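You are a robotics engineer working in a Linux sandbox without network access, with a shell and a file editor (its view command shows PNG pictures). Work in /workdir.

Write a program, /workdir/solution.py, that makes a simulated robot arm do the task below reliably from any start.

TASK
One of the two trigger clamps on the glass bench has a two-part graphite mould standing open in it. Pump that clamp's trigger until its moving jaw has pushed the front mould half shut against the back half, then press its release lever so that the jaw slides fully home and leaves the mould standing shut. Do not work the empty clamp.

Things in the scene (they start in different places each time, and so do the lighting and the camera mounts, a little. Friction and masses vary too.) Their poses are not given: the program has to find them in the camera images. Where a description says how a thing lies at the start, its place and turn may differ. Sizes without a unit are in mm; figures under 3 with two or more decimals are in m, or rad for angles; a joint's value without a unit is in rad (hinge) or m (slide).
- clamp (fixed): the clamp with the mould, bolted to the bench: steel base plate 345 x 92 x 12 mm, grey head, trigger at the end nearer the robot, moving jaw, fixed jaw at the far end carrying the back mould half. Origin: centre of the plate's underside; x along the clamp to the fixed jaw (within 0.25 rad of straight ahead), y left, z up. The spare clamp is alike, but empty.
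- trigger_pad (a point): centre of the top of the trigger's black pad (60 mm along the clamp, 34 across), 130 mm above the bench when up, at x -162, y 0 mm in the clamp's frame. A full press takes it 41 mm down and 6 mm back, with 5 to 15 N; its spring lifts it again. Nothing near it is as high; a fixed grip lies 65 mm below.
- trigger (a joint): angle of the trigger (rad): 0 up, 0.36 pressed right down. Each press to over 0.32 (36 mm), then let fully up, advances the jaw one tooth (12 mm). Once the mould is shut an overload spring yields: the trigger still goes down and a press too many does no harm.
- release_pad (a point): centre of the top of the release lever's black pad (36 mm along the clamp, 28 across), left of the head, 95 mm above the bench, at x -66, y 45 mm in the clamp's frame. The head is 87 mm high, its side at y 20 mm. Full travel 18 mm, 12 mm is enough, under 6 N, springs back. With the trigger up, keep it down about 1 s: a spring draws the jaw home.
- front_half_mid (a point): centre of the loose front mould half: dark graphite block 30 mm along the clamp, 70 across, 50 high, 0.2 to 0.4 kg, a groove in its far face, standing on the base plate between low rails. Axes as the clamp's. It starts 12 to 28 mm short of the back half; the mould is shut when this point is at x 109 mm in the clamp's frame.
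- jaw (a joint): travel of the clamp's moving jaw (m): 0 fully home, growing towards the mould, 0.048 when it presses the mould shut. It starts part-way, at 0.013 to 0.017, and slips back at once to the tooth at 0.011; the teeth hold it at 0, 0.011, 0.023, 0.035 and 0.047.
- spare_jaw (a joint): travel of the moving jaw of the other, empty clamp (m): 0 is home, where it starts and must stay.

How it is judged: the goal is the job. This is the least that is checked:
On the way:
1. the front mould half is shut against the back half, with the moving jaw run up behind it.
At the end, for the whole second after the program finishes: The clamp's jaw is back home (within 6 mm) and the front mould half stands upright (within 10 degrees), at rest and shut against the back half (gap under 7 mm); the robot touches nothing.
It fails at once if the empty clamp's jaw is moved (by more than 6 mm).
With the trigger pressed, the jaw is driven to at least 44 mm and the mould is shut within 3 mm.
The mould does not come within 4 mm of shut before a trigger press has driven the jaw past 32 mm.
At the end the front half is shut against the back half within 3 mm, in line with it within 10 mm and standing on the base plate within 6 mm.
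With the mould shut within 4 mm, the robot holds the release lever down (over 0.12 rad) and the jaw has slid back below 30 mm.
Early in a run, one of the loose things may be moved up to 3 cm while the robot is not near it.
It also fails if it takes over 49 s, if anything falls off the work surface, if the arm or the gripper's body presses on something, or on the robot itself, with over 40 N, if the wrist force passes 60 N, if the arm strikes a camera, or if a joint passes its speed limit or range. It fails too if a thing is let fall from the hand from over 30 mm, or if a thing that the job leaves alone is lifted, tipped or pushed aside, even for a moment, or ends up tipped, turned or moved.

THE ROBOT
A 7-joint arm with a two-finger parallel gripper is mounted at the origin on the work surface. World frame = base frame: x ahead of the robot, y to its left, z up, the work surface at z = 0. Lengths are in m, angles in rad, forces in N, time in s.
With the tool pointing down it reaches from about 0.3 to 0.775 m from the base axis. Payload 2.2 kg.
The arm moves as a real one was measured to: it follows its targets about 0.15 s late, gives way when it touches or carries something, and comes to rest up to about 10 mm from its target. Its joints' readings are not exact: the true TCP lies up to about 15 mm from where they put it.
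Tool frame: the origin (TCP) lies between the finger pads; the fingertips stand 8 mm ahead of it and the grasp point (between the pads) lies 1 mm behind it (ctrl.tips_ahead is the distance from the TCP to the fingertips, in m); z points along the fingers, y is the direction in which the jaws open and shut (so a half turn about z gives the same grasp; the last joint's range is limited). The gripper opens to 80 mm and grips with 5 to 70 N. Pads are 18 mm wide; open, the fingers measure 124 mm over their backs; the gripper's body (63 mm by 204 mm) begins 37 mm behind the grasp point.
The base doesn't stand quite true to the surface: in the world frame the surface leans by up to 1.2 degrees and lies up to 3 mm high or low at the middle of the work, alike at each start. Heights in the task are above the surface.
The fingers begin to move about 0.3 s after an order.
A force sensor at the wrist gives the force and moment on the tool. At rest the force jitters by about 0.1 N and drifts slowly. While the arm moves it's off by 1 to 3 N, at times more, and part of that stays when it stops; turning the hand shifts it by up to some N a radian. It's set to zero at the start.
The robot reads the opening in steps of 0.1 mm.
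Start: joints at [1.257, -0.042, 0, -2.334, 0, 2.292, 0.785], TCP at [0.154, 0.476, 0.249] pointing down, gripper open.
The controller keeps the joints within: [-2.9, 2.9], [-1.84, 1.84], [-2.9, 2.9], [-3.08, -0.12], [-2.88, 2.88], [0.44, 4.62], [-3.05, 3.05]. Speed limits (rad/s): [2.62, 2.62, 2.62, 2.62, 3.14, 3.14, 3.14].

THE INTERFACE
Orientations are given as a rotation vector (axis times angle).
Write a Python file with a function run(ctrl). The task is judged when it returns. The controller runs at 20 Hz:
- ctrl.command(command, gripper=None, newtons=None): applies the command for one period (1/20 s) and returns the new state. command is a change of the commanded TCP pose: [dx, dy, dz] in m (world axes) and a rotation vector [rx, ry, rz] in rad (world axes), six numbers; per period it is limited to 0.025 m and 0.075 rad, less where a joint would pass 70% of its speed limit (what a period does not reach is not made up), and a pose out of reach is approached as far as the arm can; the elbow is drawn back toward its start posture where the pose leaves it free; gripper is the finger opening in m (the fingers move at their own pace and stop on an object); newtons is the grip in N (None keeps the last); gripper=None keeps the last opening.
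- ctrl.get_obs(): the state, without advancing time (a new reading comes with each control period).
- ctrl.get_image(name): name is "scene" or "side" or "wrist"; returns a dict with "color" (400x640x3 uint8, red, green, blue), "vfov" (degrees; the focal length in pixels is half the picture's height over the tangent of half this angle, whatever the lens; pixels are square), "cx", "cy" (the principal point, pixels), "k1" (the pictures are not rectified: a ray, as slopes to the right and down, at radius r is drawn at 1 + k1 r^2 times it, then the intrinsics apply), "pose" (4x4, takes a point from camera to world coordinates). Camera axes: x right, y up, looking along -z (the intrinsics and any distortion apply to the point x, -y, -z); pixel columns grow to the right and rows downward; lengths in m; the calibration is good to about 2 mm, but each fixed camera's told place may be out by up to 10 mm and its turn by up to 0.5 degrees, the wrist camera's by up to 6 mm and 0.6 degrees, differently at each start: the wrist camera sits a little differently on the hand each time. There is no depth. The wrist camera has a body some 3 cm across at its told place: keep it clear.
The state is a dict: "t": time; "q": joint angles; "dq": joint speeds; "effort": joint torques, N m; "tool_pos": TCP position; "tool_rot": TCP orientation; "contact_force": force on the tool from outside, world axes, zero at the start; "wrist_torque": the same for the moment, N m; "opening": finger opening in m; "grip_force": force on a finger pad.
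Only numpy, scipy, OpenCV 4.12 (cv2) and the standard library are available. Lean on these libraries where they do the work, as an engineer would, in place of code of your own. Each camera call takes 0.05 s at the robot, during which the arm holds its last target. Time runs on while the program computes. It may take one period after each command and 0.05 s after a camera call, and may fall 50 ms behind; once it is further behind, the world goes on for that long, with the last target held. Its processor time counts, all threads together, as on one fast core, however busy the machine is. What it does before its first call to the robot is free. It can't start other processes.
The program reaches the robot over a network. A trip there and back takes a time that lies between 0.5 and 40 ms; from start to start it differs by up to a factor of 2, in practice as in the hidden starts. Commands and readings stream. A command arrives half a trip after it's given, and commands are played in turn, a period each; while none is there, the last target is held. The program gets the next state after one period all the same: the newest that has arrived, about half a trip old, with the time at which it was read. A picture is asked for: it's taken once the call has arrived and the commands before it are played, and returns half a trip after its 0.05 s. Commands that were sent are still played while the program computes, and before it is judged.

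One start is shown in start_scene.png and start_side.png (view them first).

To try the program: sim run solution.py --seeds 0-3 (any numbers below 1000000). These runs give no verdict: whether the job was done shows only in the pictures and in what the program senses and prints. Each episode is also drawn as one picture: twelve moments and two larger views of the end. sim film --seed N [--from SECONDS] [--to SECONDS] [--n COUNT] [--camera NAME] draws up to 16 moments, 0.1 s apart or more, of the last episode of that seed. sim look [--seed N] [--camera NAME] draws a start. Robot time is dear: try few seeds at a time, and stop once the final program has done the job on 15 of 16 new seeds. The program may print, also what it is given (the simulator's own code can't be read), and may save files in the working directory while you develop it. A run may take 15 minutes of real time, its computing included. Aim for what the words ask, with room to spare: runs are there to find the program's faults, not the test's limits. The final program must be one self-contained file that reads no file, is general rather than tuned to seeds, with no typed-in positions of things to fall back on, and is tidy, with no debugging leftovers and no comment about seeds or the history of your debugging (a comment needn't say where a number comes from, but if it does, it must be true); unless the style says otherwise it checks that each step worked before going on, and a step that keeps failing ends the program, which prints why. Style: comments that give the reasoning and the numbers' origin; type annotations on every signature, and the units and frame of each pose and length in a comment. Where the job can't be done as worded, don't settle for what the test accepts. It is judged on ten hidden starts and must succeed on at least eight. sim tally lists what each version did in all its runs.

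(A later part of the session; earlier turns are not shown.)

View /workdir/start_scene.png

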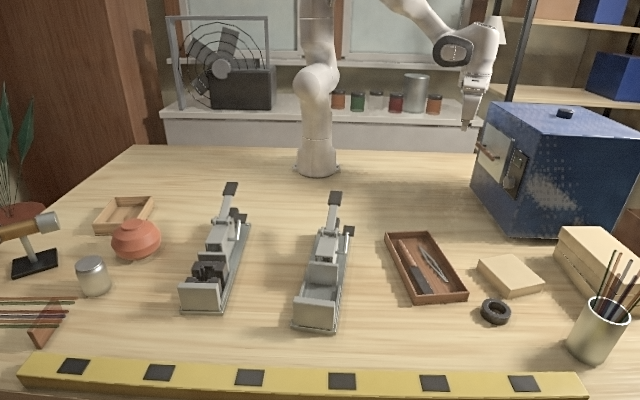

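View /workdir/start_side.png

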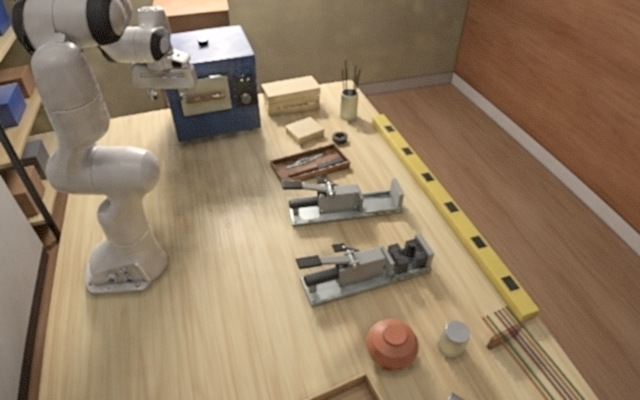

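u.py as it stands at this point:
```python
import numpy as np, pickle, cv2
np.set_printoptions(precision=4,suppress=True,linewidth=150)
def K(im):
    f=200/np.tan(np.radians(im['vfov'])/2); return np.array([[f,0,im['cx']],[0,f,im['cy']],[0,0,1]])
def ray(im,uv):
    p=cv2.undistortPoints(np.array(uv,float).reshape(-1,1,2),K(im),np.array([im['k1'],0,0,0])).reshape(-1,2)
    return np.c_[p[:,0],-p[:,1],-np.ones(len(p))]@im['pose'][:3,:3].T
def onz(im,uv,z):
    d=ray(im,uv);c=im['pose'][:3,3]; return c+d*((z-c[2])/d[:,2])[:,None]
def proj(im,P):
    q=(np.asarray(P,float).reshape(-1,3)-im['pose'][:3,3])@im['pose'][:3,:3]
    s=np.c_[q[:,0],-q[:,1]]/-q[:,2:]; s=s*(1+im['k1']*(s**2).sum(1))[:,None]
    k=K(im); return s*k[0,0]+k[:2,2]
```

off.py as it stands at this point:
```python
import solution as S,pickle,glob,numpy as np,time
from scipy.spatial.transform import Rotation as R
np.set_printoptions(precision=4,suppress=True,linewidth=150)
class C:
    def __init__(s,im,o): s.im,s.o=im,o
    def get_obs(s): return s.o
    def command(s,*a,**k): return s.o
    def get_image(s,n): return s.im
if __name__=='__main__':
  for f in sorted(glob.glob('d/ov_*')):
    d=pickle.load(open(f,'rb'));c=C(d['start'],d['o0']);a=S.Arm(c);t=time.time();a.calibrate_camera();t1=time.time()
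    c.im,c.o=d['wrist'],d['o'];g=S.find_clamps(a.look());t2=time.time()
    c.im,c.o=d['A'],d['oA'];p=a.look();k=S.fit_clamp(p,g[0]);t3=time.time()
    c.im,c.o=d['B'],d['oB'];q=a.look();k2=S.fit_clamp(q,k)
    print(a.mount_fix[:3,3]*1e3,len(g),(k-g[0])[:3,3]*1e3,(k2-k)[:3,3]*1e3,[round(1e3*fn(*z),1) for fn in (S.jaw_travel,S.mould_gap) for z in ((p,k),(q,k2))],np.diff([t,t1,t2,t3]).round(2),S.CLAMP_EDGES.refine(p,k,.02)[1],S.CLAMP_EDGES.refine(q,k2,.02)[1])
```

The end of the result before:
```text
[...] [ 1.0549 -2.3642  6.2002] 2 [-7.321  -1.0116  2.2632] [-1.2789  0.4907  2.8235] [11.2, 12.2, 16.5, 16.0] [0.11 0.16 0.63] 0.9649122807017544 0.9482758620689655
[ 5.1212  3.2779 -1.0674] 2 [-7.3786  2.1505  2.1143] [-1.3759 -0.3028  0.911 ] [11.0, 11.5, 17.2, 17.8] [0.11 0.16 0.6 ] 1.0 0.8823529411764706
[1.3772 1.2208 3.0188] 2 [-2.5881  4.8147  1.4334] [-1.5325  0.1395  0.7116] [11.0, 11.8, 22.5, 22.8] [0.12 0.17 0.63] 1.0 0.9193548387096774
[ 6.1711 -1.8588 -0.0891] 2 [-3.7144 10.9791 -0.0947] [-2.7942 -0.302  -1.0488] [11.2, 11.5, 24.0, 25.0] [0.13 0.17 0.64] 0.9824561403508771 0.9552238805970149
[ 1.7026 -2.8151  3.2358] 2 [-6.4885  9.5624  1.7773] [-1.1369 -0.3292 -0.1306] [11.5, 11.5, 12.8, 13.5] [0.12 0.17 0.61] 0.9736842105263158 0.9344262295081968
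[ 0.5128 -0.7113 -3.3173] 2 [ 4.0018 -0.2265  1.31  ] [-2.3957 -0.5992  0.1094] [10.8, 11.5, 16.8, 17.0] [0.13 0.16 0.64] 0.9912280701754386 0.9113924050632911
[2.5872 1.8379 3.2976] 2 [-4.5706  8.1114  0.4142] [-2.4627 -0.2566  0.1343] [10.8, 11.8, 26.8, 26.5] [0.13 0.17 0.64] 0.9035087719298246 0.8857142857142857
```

```bash
cd /workdir; cat solution.py wrap.py > dev.py; sim run dev.py --seeds 5; cat > lg.py <<'E'
import pickle,sys,numpy as np
np.set_printoptions(precision=1,suppress=True,linewidth=150)
S,I=pickle.load(open(sys.argv[1],'rb'));t0,t1=map(float,sys.argv[2:4]);k=int(sys.argv[4])
tg=I[0][1]['tool_pos']+np.cumsum([c[:3] for c,o in S],0)
for i,((c,o),g) in enumerate(zip(S,tg)):
    if t0<o['t']<t1 and i%k==0: print('%.2f'%o['t'],o['tool_pos']*1e3,(g-o['tool_pos'])*1e3,o['contact_force'])
E
python3 lg.py $(ls -t d/run_* | head -1) 9 40 3
```

```text
seed 5: ran (26.62 s, 0.71 s of it while the program computed)
  peaks (forces smoothed over 0.04 s; joint_speed as a share of its limit): {'wrist_N': 37.05, 'joint_speed': 0.42}
  printed:
    jaw 0.011 0.01325
    8.2583 (0.035471654738395725, 40.027431014424785)
    11.2583 (0.03672375232540695, 28.7324323108922)
    14.4583 (0.03691814765574364, 35.320738962356394)
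    16.7583 (0.04775, 0.00175)
    20.8333 (0.010514635866975538, 18.982572532054927)
    23.6833 (-0.00025, 0.00025)
    log 77694
seed 5 drawn, picture: /workdir/pics/film_21_5.png
1 run
9.06 [394.6 142.4 122.7] [  7.8  -1.5 -14.9] [-6.9  1.6  8.5]
9.21 [393.9 142.5 117.7] [  8.8  -1.6 -17.4] [-7.4  2.2  8.6]
9.36 [393.4 142.7 110.1] [  9.9  -1.6 -17.3] [-6.6  3.   8.4]
9.51 [393.5 142.9 102.3] [ 10.3  -1.9 -14. ] [-20.6  -2.4  40.1]
9.66 [393.3 142.8 102.8] [ 10.4  -1.8 -13.5] [-11.6   0.4  18.6]
9.81 [393.3 142.8 102.8] [ 8.7 -1.4 -0.7] [-11.7   0.6  18.5]
9.96 [393.7 143.  103.6] [ 5.7 -1.  19. ] [-11.2  -0.1   5.5]
10.11 [395.7 143.6 112.2] [ 1.1 -1.1 29.3] [-2.2 -1.1  1.2]
10.26 [401.6 145.5 133.4] [-5.8 -2.7 16.4] [ 0.4 -1.2 -0.2]
10.41 [401.9 145.3 147.8] [-6.1 -2.5  2. ] [-0.1  0.3  1.1]
10.56 [400.  144.5 148.3] [-5.7 -2.5  1.7] [-0.2 -0.1  0. ]
10.71 [398.  143.8 146.9] [-5.3 -2.4  4.1] [-0.2  0.1 -0. ]
10.86 [397.2 143.5 146.3] [-5.4 -2.6  6.1] [ 0.1  0.  -0.1]
11.01 [397.3 143.6 146.6] [-6.1 -2.9  7.3] [ 0.1 -0.1  0.1]
11.16 [397.  143.4 147.9] [-6.5 -3.2  7.2] [ 0.4  0.1 -0.1]
11.31 [396.3 143.2 149.5] [-6.2 -3.2  3.6] [ 0.1  0.2 -0.2]
11.46 [394.7 142.6 149.2] [-4.6 -2.6 -3.6] [-0.1 -0.2  0.5]
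11.61 [390.5 141.  146.1] [ 0.2 -0.9 -7.9] [0.5 0.5 0.2]
11.76 [388.5 140.4 142.7] [  3.7   0.2 -12. ] [-0.8  0.9  1.5]
11.91 [387.7 140.3 136.4] [  6.3   0.9 -13.2] [-1.2 -0.5  2. ]
12.06 [387.4 140.4 127.8] [  8.6   1.4 -12.2] [-1.7  0.7  2. ]
12.21 [386.7 140.5 122.1] [ 11.4   1.8 -13.9] [-6.5 -0.3  8.4]
12.36 [386.1 140.6 117. ] [ 14.2   2.2 -16.4] [-7.8  0.1  8.3]
12.51 [385.8 140.7 109.6] [ 16.8   2.6 -16.5] [-9.3 -0.1  7.7]
12.66 [386.  141.  101.2] [ 19.    2.8 -12.5] [-15.4  -3.7  23. ]
12.81 [386.1 141.  101.3] [ 19.7   2.9 -13.6] [-18.1  -3.5  20.6]
12.96 [386.1 141.  101.3] [18.5  2.8 -6.3] [-18.1  -3.7  20.3]
13.11 [386.3 141.1 101.6] [15.5  2.4 10.5] [-18.6  -3.6  12.7]
13.26 [391.  142.8 106.2] [ 7.7  0.3 25.5] [-8.3 -1.4  3.4]
13.41 [400.3 146.  122.9] [-4.  -3.2 23.5] [-1.3 -0.5  2. ]
13.56 [402.5 146.4 140.7] [-6.7 -3.6  9.1] [-0.3 -0.1  2.6]
13.71 [401.3 145.7 148.3] [-5.5 -3.   1.5] [-0.2 -0.1  0.3]
13.86 [399.2 145.  147.1] [-5.6 -3.5  3.5] [-0.  -0.4 -0.1]
14.01 [397.8 144.5 146. ] [-5.5 -3.9  5.9] [ 0.  -0.1  0.3]
14.16 [397.4 144.3 146.1] [-5.9 -4.5  7.6] [-0.2 -0.2  0.1]
14.31 [396.9 144.1 147.6] [-6.1 -4.9  7.6] [ 0.3 -0.1 -0.1]
14.46 [396.  143.7 149.5] [-5.6 -5.1  6.4] [ 0.1 -0.2 -0.1]
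14.61 [395.  143.4 150.3] [-4.6 -5.  -1.9] [ 0.2 -0.1  0.5]
14.76 [391.4 142.  147.6] [-0.5 -3.7 -6.7] [0.2 0.1 0.3]
14.91 [388.2 140.8 144.1] [  4.1  -2.2 -10.7] [0.6 0.9 1.2]
15.06 [387.4 140.6 139. ] [  6.7  -1.5 -13.1] [-1.4  1.3  1.9]
15.21 [387.1 140.6 130.9] [  9.1  -1.  -12.5] [-2.2 -0.3  1.5]
15.36 [386.6 140.6 123.7] [ 11.6  -0.5 -12.8] [-6.9  1.3  7.3]
15.51 [386.1 140.7 119.4] [ 14.4  -0.1 -16. ] [-8.9  1.6  8. ]
15.66 [385.7 140.8 113. ] [ 17.2   0.3 -17.1] [-9.9  0.9  8.4]
15.81 [385.6 141.  104.7] [ 19.7   0.6 -14.8] [-12.3   0.1  11.2]
15.96 [386.  141.1 101.2] [ 21.    0.7 -13.3] [-21.4  -3.4  22.9]
16.11 [386.  141.1 101.2] [20.4  0.7 -8.8] [-20.9  -3.2  23.1]
16.26 [386.1 141.2 101.5] [17.9  0.9 10.2] [-20.4  -3.3  15.7]
16.41 [386.2 141.2 105.2] [14.6  1.1 33.2] [-17.9  -3.1   9.5]
16.56 [400.5 146.  128.7] [-2.8 -3.4 35. ] [ 1.3 -0.9 -1.9]
16.71 [405.9 147.3 156.4] [-10.   -4.6  22.3] [1.2 0.5 0.7]
16.86 [403.5 145.9 175.6] [-2.3 -4.6  4.7] [-0.1 -0.5  0.8]
17.01 [403.4 145.  180.5] [ 23.2 -10.7   2.2] [-0.1  0.9  0.5]
17.16 [419.4 138.4 186.6] [ 47.1 -15.2  -0.1] [ 0.6 -0.4  0.4]
17.31 [457.1 124.2 196. ] [ 57.3 -14.3  -5.1] [-1.  -2.1  3.4]
17.46 [504.6 108.2 201.3] [ 58.7 -11.7  -5.8] [-0.8  0.1  1. ]
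17.61 [553.8  93.8 203.4] [52.8 -9.4 -3.9] [-1.4 -0.5  0.1]
17.76 [598.   82.  204.8] [39.6 -6.1 -2.4] [ 1.   0.4 -2.3]
17.91 [630.7  73.5 205.2] [18.7 -0.9 -1.6] [ 1.2 -1.5 -0.2]
18.06 [646.7  70.4 203.4] [2.8 2.2 0.2] [ 1.3 -0.3  0.3]
18.21 [649.   71.5 202.3] [0.5 1.1 1.3] [-0.2 -0.3 -0.2]
18.63 [648.8  72.2 202.9] [-3.8  3.5 -0. ] [-0.2 -0.2  0. ]
18.78 [646.7  75.2 201.9] [-21.8  14.5  -1.9] [ 1.1 -0.9  0.5]
18.93 [634.7  89.8 194.4] [-40.5  21.3   1.1] [ 0.6  0.1 -0.6]
19.08 [607.4 116.4 186.4] [-48.2  19.    4.1] [ 0.5 -0.3 -0.7]
19.23 [571.3 144.9 182.6] [-44.9  13.4   3. ] [ 1.3  0.1 -0.3]
19.38 [535.6 168.1 179.5] [-33.5   7.2   2.6] [ 0.2 -0.4  0.3]
19.53 [508.7 183.7 176.6] [-16.2  -1.8   4.2] [-0.3  0.6 -1.5]
19.68 [497.2 188.5 175.5] [-4.6 -6.6 -2.5] [-0.4  1.2 -0.2]
19.83 [493.4 186.3 172.2] [ -0.8  -4.3 -17.4] [0.5 0.1 0.9]
19.98 [488.  183.9 160.4] [  4.5  -2.  -26.4] [ 0.  -0.6  1.2]
20.13 [486.6 183.2 138.5] [  5.9  -1.3 -20.1] [-0.  -1.2 -0.3]
20.28 [487.  183.1 119. ] [ 5.5 -1.2 -4.2] [-0.2 -0.1 -1.8]
20.43 [487.5 183.2 112.9] [ 5.  -1.2  1.9] [-0.1 -0.3 -0.5]
20.58 [489.1 183.7 114. ] [ 5.5 -2.4  1.4] [ 0.3 -0.   0.1]
20.73 [490.8 183.2 115. ] [ 5.1 -2.7  0.6] [ 0.1 -0.7 -0.3]
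20.88 [492.1 182.3 115.7] [ 4.3 -2.1 -2.7] [ 0.2 -0.8  0. ]
21.03 [492.2 181.7 115.3] [ 4.2 -1.6 -9.8] [ 0.2 -0.2  1. ]
21.18 [491.5 181.4 110.4] [  5.   -1.2 -12.4] [-1.9  1.2  6.4]
21.33 [489.2 181.6 105.1] [  7.8  -1.3 -14.6] [-1.8  1.2  4. ]
21.48 [488.7 181.4  97.5] [  9.2  -1.  -13. ] [-4.7  1.2  4.2]
21.63 [488.1 181.9  92.7] [ 10.4  -1.4 -10.2] [-10.9  -2.4  12.7]
21.78 [488.  181.8  92.6] [ 10.5  -1.3 -10.1] [-9.3 -1.1 13.5]
21.93 [488.  181.8  92.6] [ 10.5  -1.3 -10.1] [-9.2 -1.2 13.4]
22.08 [488.  181.8  92.6] [ 10.5  -1.3 -10.1] [-9.1 -1.1 13. ]
22.23 [488.  181.8  92.6] [ 10.5  -1.3 -10.1] [-9.3 -1.2 13.1]
22.38 [488.  181.8  92.6] [ 10.5  -1.3 -10.1] [-9.2 -1.1 13.1]
22.53 [488.  181.8  92.6] [ 10.5  -1.3 -10.1] [-9.3 -1.  13.3]
22.68 [488.  181.8  92.6] [ 10.5  -1.3 -10.1] [-9.4 -1.  13.3]
22.83 [488.  181.8  92.6] [ 10.5  -1.3 -10.1] [-9.4 -1.2 13.4]
22.98 [488.  181.8  92.6] [10.3 -1.2 -5.9] [-9.5 -1.  13.4]
23.13 [488.2 181.9  93.1] [ 8.9 -1.  12.2] [-9.8 -1.5  6.6]
23.28 [490.2 182.   98.8] [ 5.4 -0.8 32.9] [-7.9 -2.   1.1]
23.43 [499.7 183.8 123.1] [-5.8 -2.2 34.9] [ 2.2 -1.2 -0.9]
23.58 [500.9 185.5 153. ] [-8.2 -3.6 23.6] [-2.2 -0.7 -0.1]
23.73 [498.3 185.6 174.8] [-4.6 -4.5  6.2] [-1.7 -0.3 -0.4]
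23.88 [497.8 184.5 180.9] [ 11.1 -14.    2.3] [-0.   1.3 -0.4]
24.03 [504.4 174.3 183.2] [ 32.3 -23.2   4. ] [-2.5  0.1  0.4]
24.18 [528.  151.8 192. ] [ 43.  -24.5   0.1] [-0.9 -0.4  0.4]
24.33 [561.4 124.  198.8] [ 43.8 -20.6  -1.7] [-1.3  0.3  0.6]
24.48 [595.   98.5 202.3] [ 38.1 -14.5  -1.2] [ 0.4 -1.4 -1.9]
24.63 [623.1  79.6 204.7] [25.3 -6.2 -1.3] [ 1.7 -0.4 -1.2]
24.78 [640.4  69.3 205.3] [ 9.1  3.3 -1.8] [ 1.4 -0.6 -0.1]
24.93 [644.9  69.7 203.9] [ 4.6  2.9 -0.4] [-0.  -0.3 -0.1]
```

View /workdir/pics/film_21_5.png

```bash
cd /workdir; python3 lg.py d/run_77694.pkl 8.2 9.9 1;python3 lg.py d/run_77694.pkl 15.6 16.2 1; python3 -c "
from u import *
S,I=pickle.load(open('d/run_77694.pkl','rb'))
cv2.imwrite('m.png',np.vstack([cv2.resize(i['color'][:230,:,::-1],None,fx=2,fy=2,interpolation=cv2.INTER_CUBIC) for i,o in I[-2:]]))"; sim film --seed 5 --from 20.8 --to 23.2 --n 4 --camera scene;  sim film --seed 5 --from 20.8 --to 23.2 --n 4 --camera wrist
```

View /workdir/m.png

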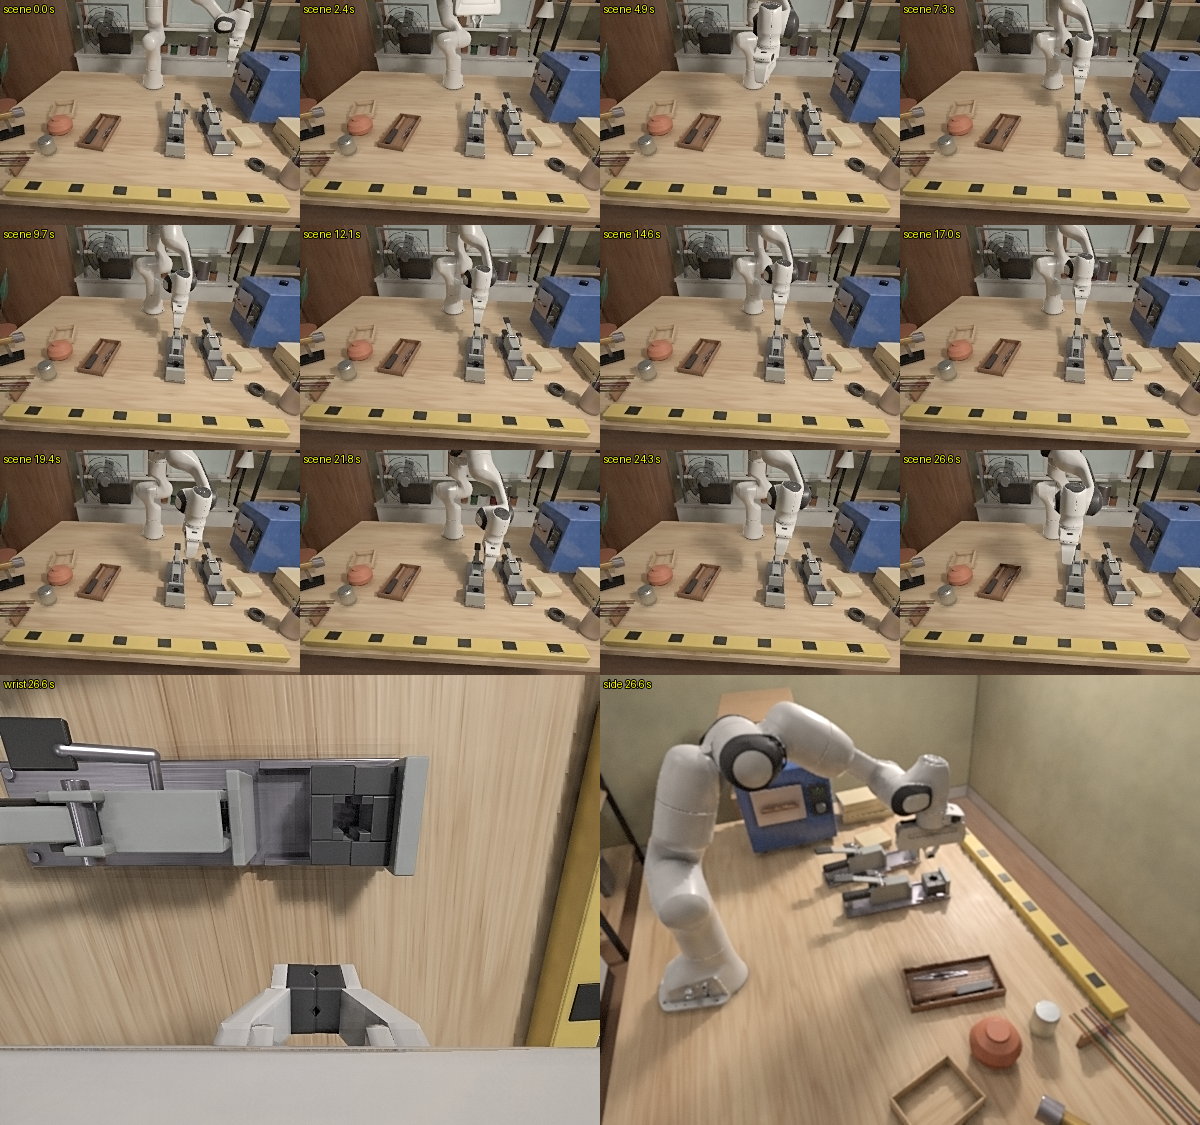

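```text
8.21 [395.1 142.7 151.2] [ 6.6 -2.2 -3.2] [-0.1 -0.1  0.2]
8.26 [395.2 142.6 151. ] [ 6.6 -2.  -3.2] [0.1 0.3 0. ]
8.31 [395.3 142.5 150.7] [ 6.6 -2.  -5.4] [ 0. -0. -0.]
8.36 [395.4 142.5 150.4] [ 6.5 -1.9 -7.6] [0.2 0.1 0.2]
8.41 [395.5 142.5 149.8] [ 6.5 -1.9 -9.5] [ 0.1  0.1 -0.2]
8.46 [395.6 142.5 148.8] [  6.4  -1.9 -11. ] [0.3 0.2 0. ]
8.51 [395.7 142.4 147.1] [  6.3  -1.8 -11.8] [-0.2  0.1  0.3]
8.56 [395.7 142.4 144.8] [  6.3  -1.8 -12. ] [ 0.8  1.1 -0.1]
8.61 [395.7 142.4 142.3] [  6.3  -1.7 -12. ] [-1.3  1.1  2.5]
8.66 [395.5 142.4 139.6] [  6.5  -1.7 -11.8] [-1.2  0.4  1.8]
8.71 [395.4 142.4 137.1] [  6.7  -1.6 -11.8] [-0.4 -0.5  1.9]
8.76 [395.4 142.4 134.6] [  6.7  -1.6 -11.8] [-0.5 -0.   2.4]
8.81 [395.4 142.4 132.1] [  6.8  -1.6 -11.8] [-1.2  0.6  1.9]
8.86 [395.4 142.4 129.6] [  6.8  -1.6 -11.8] [-1.4  0.1  1.9]
8.91 [395.3 142.4 127.1] [  6.9  -1.6 -11.8] [-5.5  0.7  7.3]
8.96 [395.  142.4 125.2] [  7.2  -1.5 -12.4] [-6.6  2.2  8.3]
9.01 [394.8 142.4 123.9] [  7.5  -1.5 -13.6] [-6.8  1.5  8.2]
9.06 [394.6 142.4 122.7] [  7.8  -1.5 -14.9] [-6.9  1.6  8.5]
9.11 [394.4 142.5 121.4] [  8.1  -1.5 -16.1] [-7.2  2.5  8.9]
9.16 [394.1 142.5 119.7] [  8.4  -1.5 -16.9] [-7.1  2.2  9.3]
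9.21 [393.9 142.5 117.7] [  8.8  -1.6 -17.4] [-7.4  2.2  8.6]
9.26 [393.7 142.6 115.3] [  9.2  -1.6 -17.5] [-7.4  2.1  8.6]
9.31 [393.5 142.6 112.8] [  9.5  -1.6 -17.5] [-7.4  2.5  8.8]
9.36 [393.4 142.7 110.1] [  9.9  -1.6 -17.3] [-6.6  3.   8.4]
9.41 [393.3 142.7 107.3] [ 10.1  -1.7 -16.9] [-6.7  2.9  6.7]
9.46 [393.2 142.7 104.4] [ 10.4  -1.7 -15.1] [-6.8  2.8  8.1]
9.51 [393.5 142.9 102.3] [ 10.3  -1.9 -14. ] [-20.6  -2.4  40.1]
9.56 [393.3 142.8 102.8] [ 10.5  -1.8 -14.5] [-12.9  -0.2  19.5]
9.61 [393.3 142.8 102.8] [ 10.5  -1.8 -14.5] [-11.7   0.4  18.7]
9.66 [393.3 142.8 102.8] [ 10.4  -1.8 -13.5] [-11.6   0.4  18.6]
9.71 [393.3 142.8 102.8] [ 10.   -1.7 -10.6] [-11.6   0.6  18.3]
9.76 [393.3 142.8 102.8] [ 9.4 -1.6 -6.2] [-11.6   0.5  18.3]
9.81 [393.3 142.8 102.8] [ 8.7 -1.4 -0.7] [-11.7   0.6  18.5]
9.86 [393.4 142.9 103. ] [ 7.8 -1.3  5.6] [-11.3   0.4  14.1]
15.61 [385.8 140.8 115.4] [ 16.3   0.2 -17. ] [-10.1   1.8   8.4]
15.66 [385.7 140.8 113. ] [ 17.2   0.3 -17.1] [-9.9  0.9  8.4]
15.71 [385.6 140.8 110.4] [ 18.1   0.4 -17. ] [-10.3   1.4   7.4]
15.76 [385.6 140.9 107.6] [ 18.9   0.5 -16.7] [-11.    1.8   6.9]
15.81 [385.6 141.  104.7] [ 19.7   0.6 -14.8] [-12.3   0.1  11.2]
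15.86 [385.7 141.1 102.1] [ 20.4   0.7 -13.2] [-12.1  -1.4  11.2]
15.91 [386.1 141.2 100.9] [ 20.9   0.7 -13. ] [-27.2  -5.   35.2]
15.96 [386.  141.1 101.2] [ 21.    0.7 -13.3] [-21.4  -3.4  22.9]
16.01 [385.9 141.1 101.2] [ 21.    0.7 -13.3] [-20.9  -3.3  22.9]
16.06 [386.  141.1 101.2] [ 20.8   0.7 -12.1] [-21.   -3.3  23.2]
16.11 [386.  141.1 101.2] [20.4  0.7 -8.8] [-20.9  -3.2  23.1]
16.16 [385.9 141.1 101.2] [19.8  0.8 -3.7] [-20.9  -3.3  23.1]
picture: /workdir/pics/part_0_5.png
picture: /workdir/pics/part_1_5.png
```

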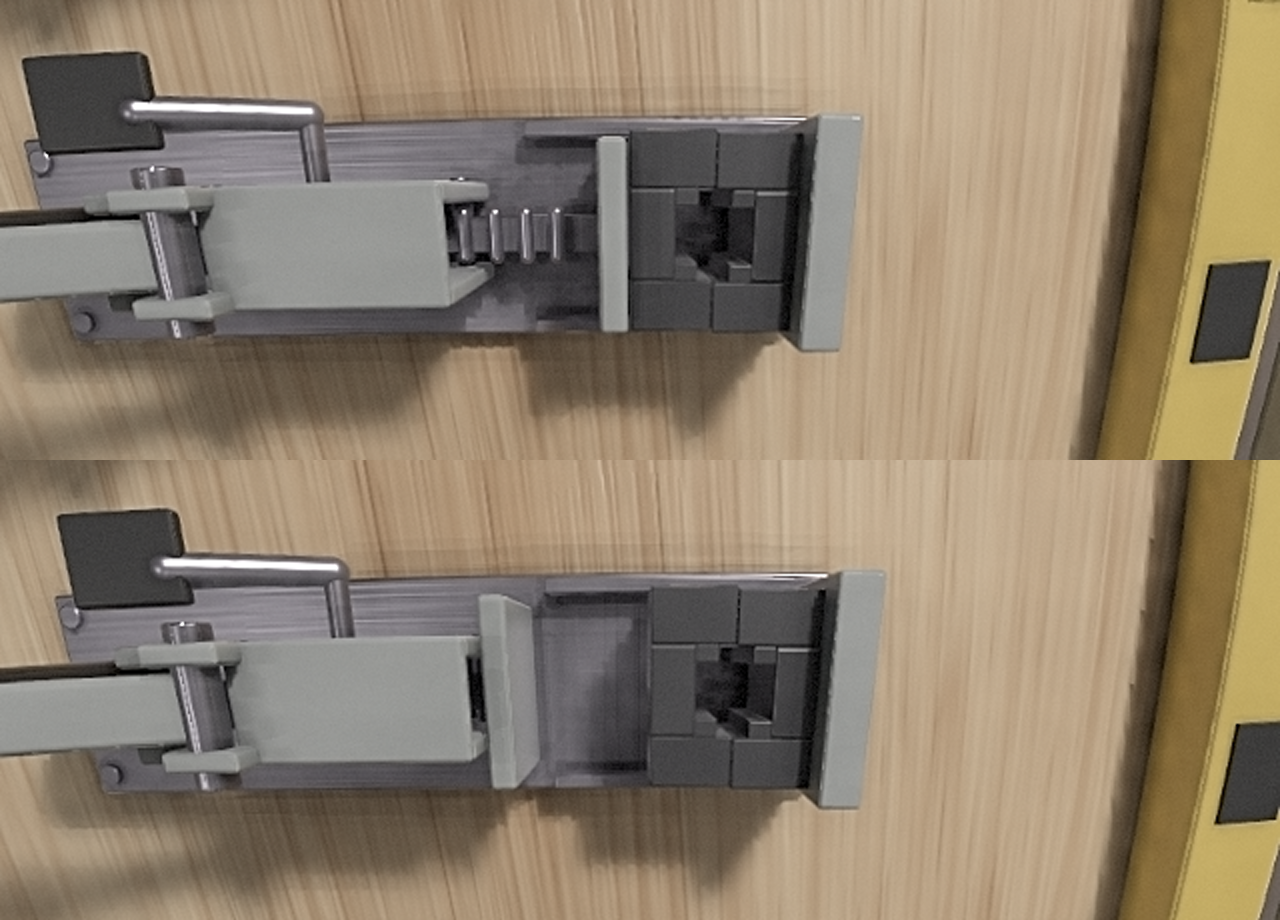

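View /workdir/pics/part_1_5.png

```bash
cd /workdir; python3 lg.py d/run_77694.pkl 20.9 21.7 1; cat > tri.py <<'E'
from off import *
from scipy.optimize import least_squares
d=pickle.load(open('d/ov_18298.pkl','rb'));c=C(d['start'],d['o0']);a=S.Arm(c);a.calibrate_camera()
c.im,c.o=d['wrist'],d['o'];g=S.find_clamps(a.look())
c.im,c.o=d['A'],d['oA'];p=a.look();k=S.fit_clamp(p,g[0])
c.im,c.o=d['B'],d['oB'];q=a.look();k2=S.fit_clamp(q,k)
for n,ua,ub in (('elbow',(582,97),(1268-1040,64)),('ball',(470,90),(1070-1040,58)),('pin',(483,133),(1090-1040,122)),('padfront',(478,43),(1085-1040,3))):
    s=least_squares(lambda P:np.r_[p.project(S.transform(k,P/1e3))*2-ua,q.project(S.transform(k2,P/1e3))*2-ub],[0.,40,80]);print(n,s.x,s.fun)
print(k)
E
python3 tri.py
```

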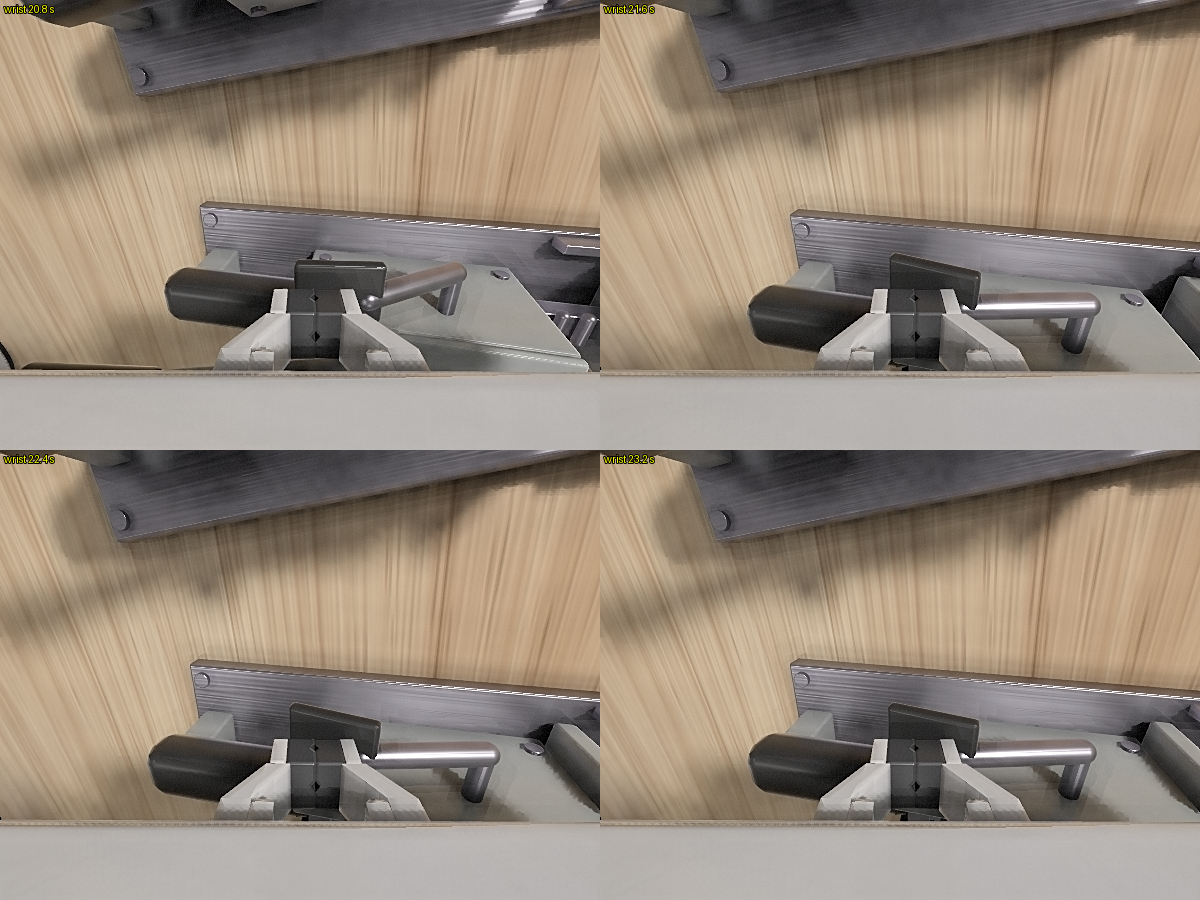

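```text
20.93 [492.3 182.1 115.7] [ 4.1 -1.9 -5.2] [ 0.5 -0.2  0.4]
20.98 [492.3 181.9 115.7] [ 4.1 -1.7 -7.7] [ 0.5 -0.2  0.3]
21.03 [492.2 181.7 115.3] [ 4.2 -1.6 -9.8] [ 0.2 -0.2  1. ]
21.08 [491.9 181.5 114.4] [  4.5  -1.4 -11.4] [ 0.3 -0.2  1. ]
21.13 [491.7 181.4 112.7] [  4.8  -1.3 -12.2] [ 0.7 -0.5  0.7]
21.18 [491.5 181.4 110.4] [  5.   -1.2 -12.4] [-1.9  1.2  6.4]
21.23 [490.6 181.5 108.4] [  6.   -1.3 -12.9] [-3.9  1.   5.9]
21.28 [489.8 181.6 106.8] [  7.   -1.3 -13.8] [-3.8  0.7  5.9]
21.33 [489.2 181.6 105.1] [  7.8  -1.3 -14.6] [-1.8  1.2  4. ]
21.38 [489.3 181.6 103. ] [  8.   -1.3 -15. ] [-2.1  0.6  5.1]
21.43 [489.  181.5 100.3] [  8.6  -1.2 -14.8] [-3.6  0.3  3.9]
21.48 [488.7 181.4  97.5] [  9.2  -1.  -13. ] [-4.7  1.2  4.2]
21.53 [488.2 181.4  94.7] [  9.9  -1.  -11.2] [-5.7  1.4  3.9]
21.58 [487.8 181.6  92.3] [10.7 -1.1 -9.8] [-7.7  1.6 19.1]
21.63 [488.1 181.9  92.7] [ 10.4  -1.4 -10.2] [-10.9  -2.4  12.7]
21.68 [488.  181.8  92.6] [ 10.5  -1.3 -10.1] [-9.4 -1.4 13.3]
elbow [-11.0969  42.0665  66.2043] [ 0.1897 -1.7568 -0.0971  1.307 ]
ball [-52.1326  41.5503  97.3567] [ 0.1965 -2.1221 -0.0519  1.5683]
pin [-48.2626  24.1305  98.9478] [-0.0474  0.9114  0.004  -0.6669]
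padfront [-49.2077  58.2505  91.291 ] [-0.269   2.0175  0.0979 -1.5081]
[[ 0.9963  0.0835 -0.0208  0.563 ]
 [-0.083   0.9963  0.0222  0.126 ]
 [ 0.0226 -0.0204  0.9995  0.0005]
 [ 0.      0.      0.      1.    ]]
```

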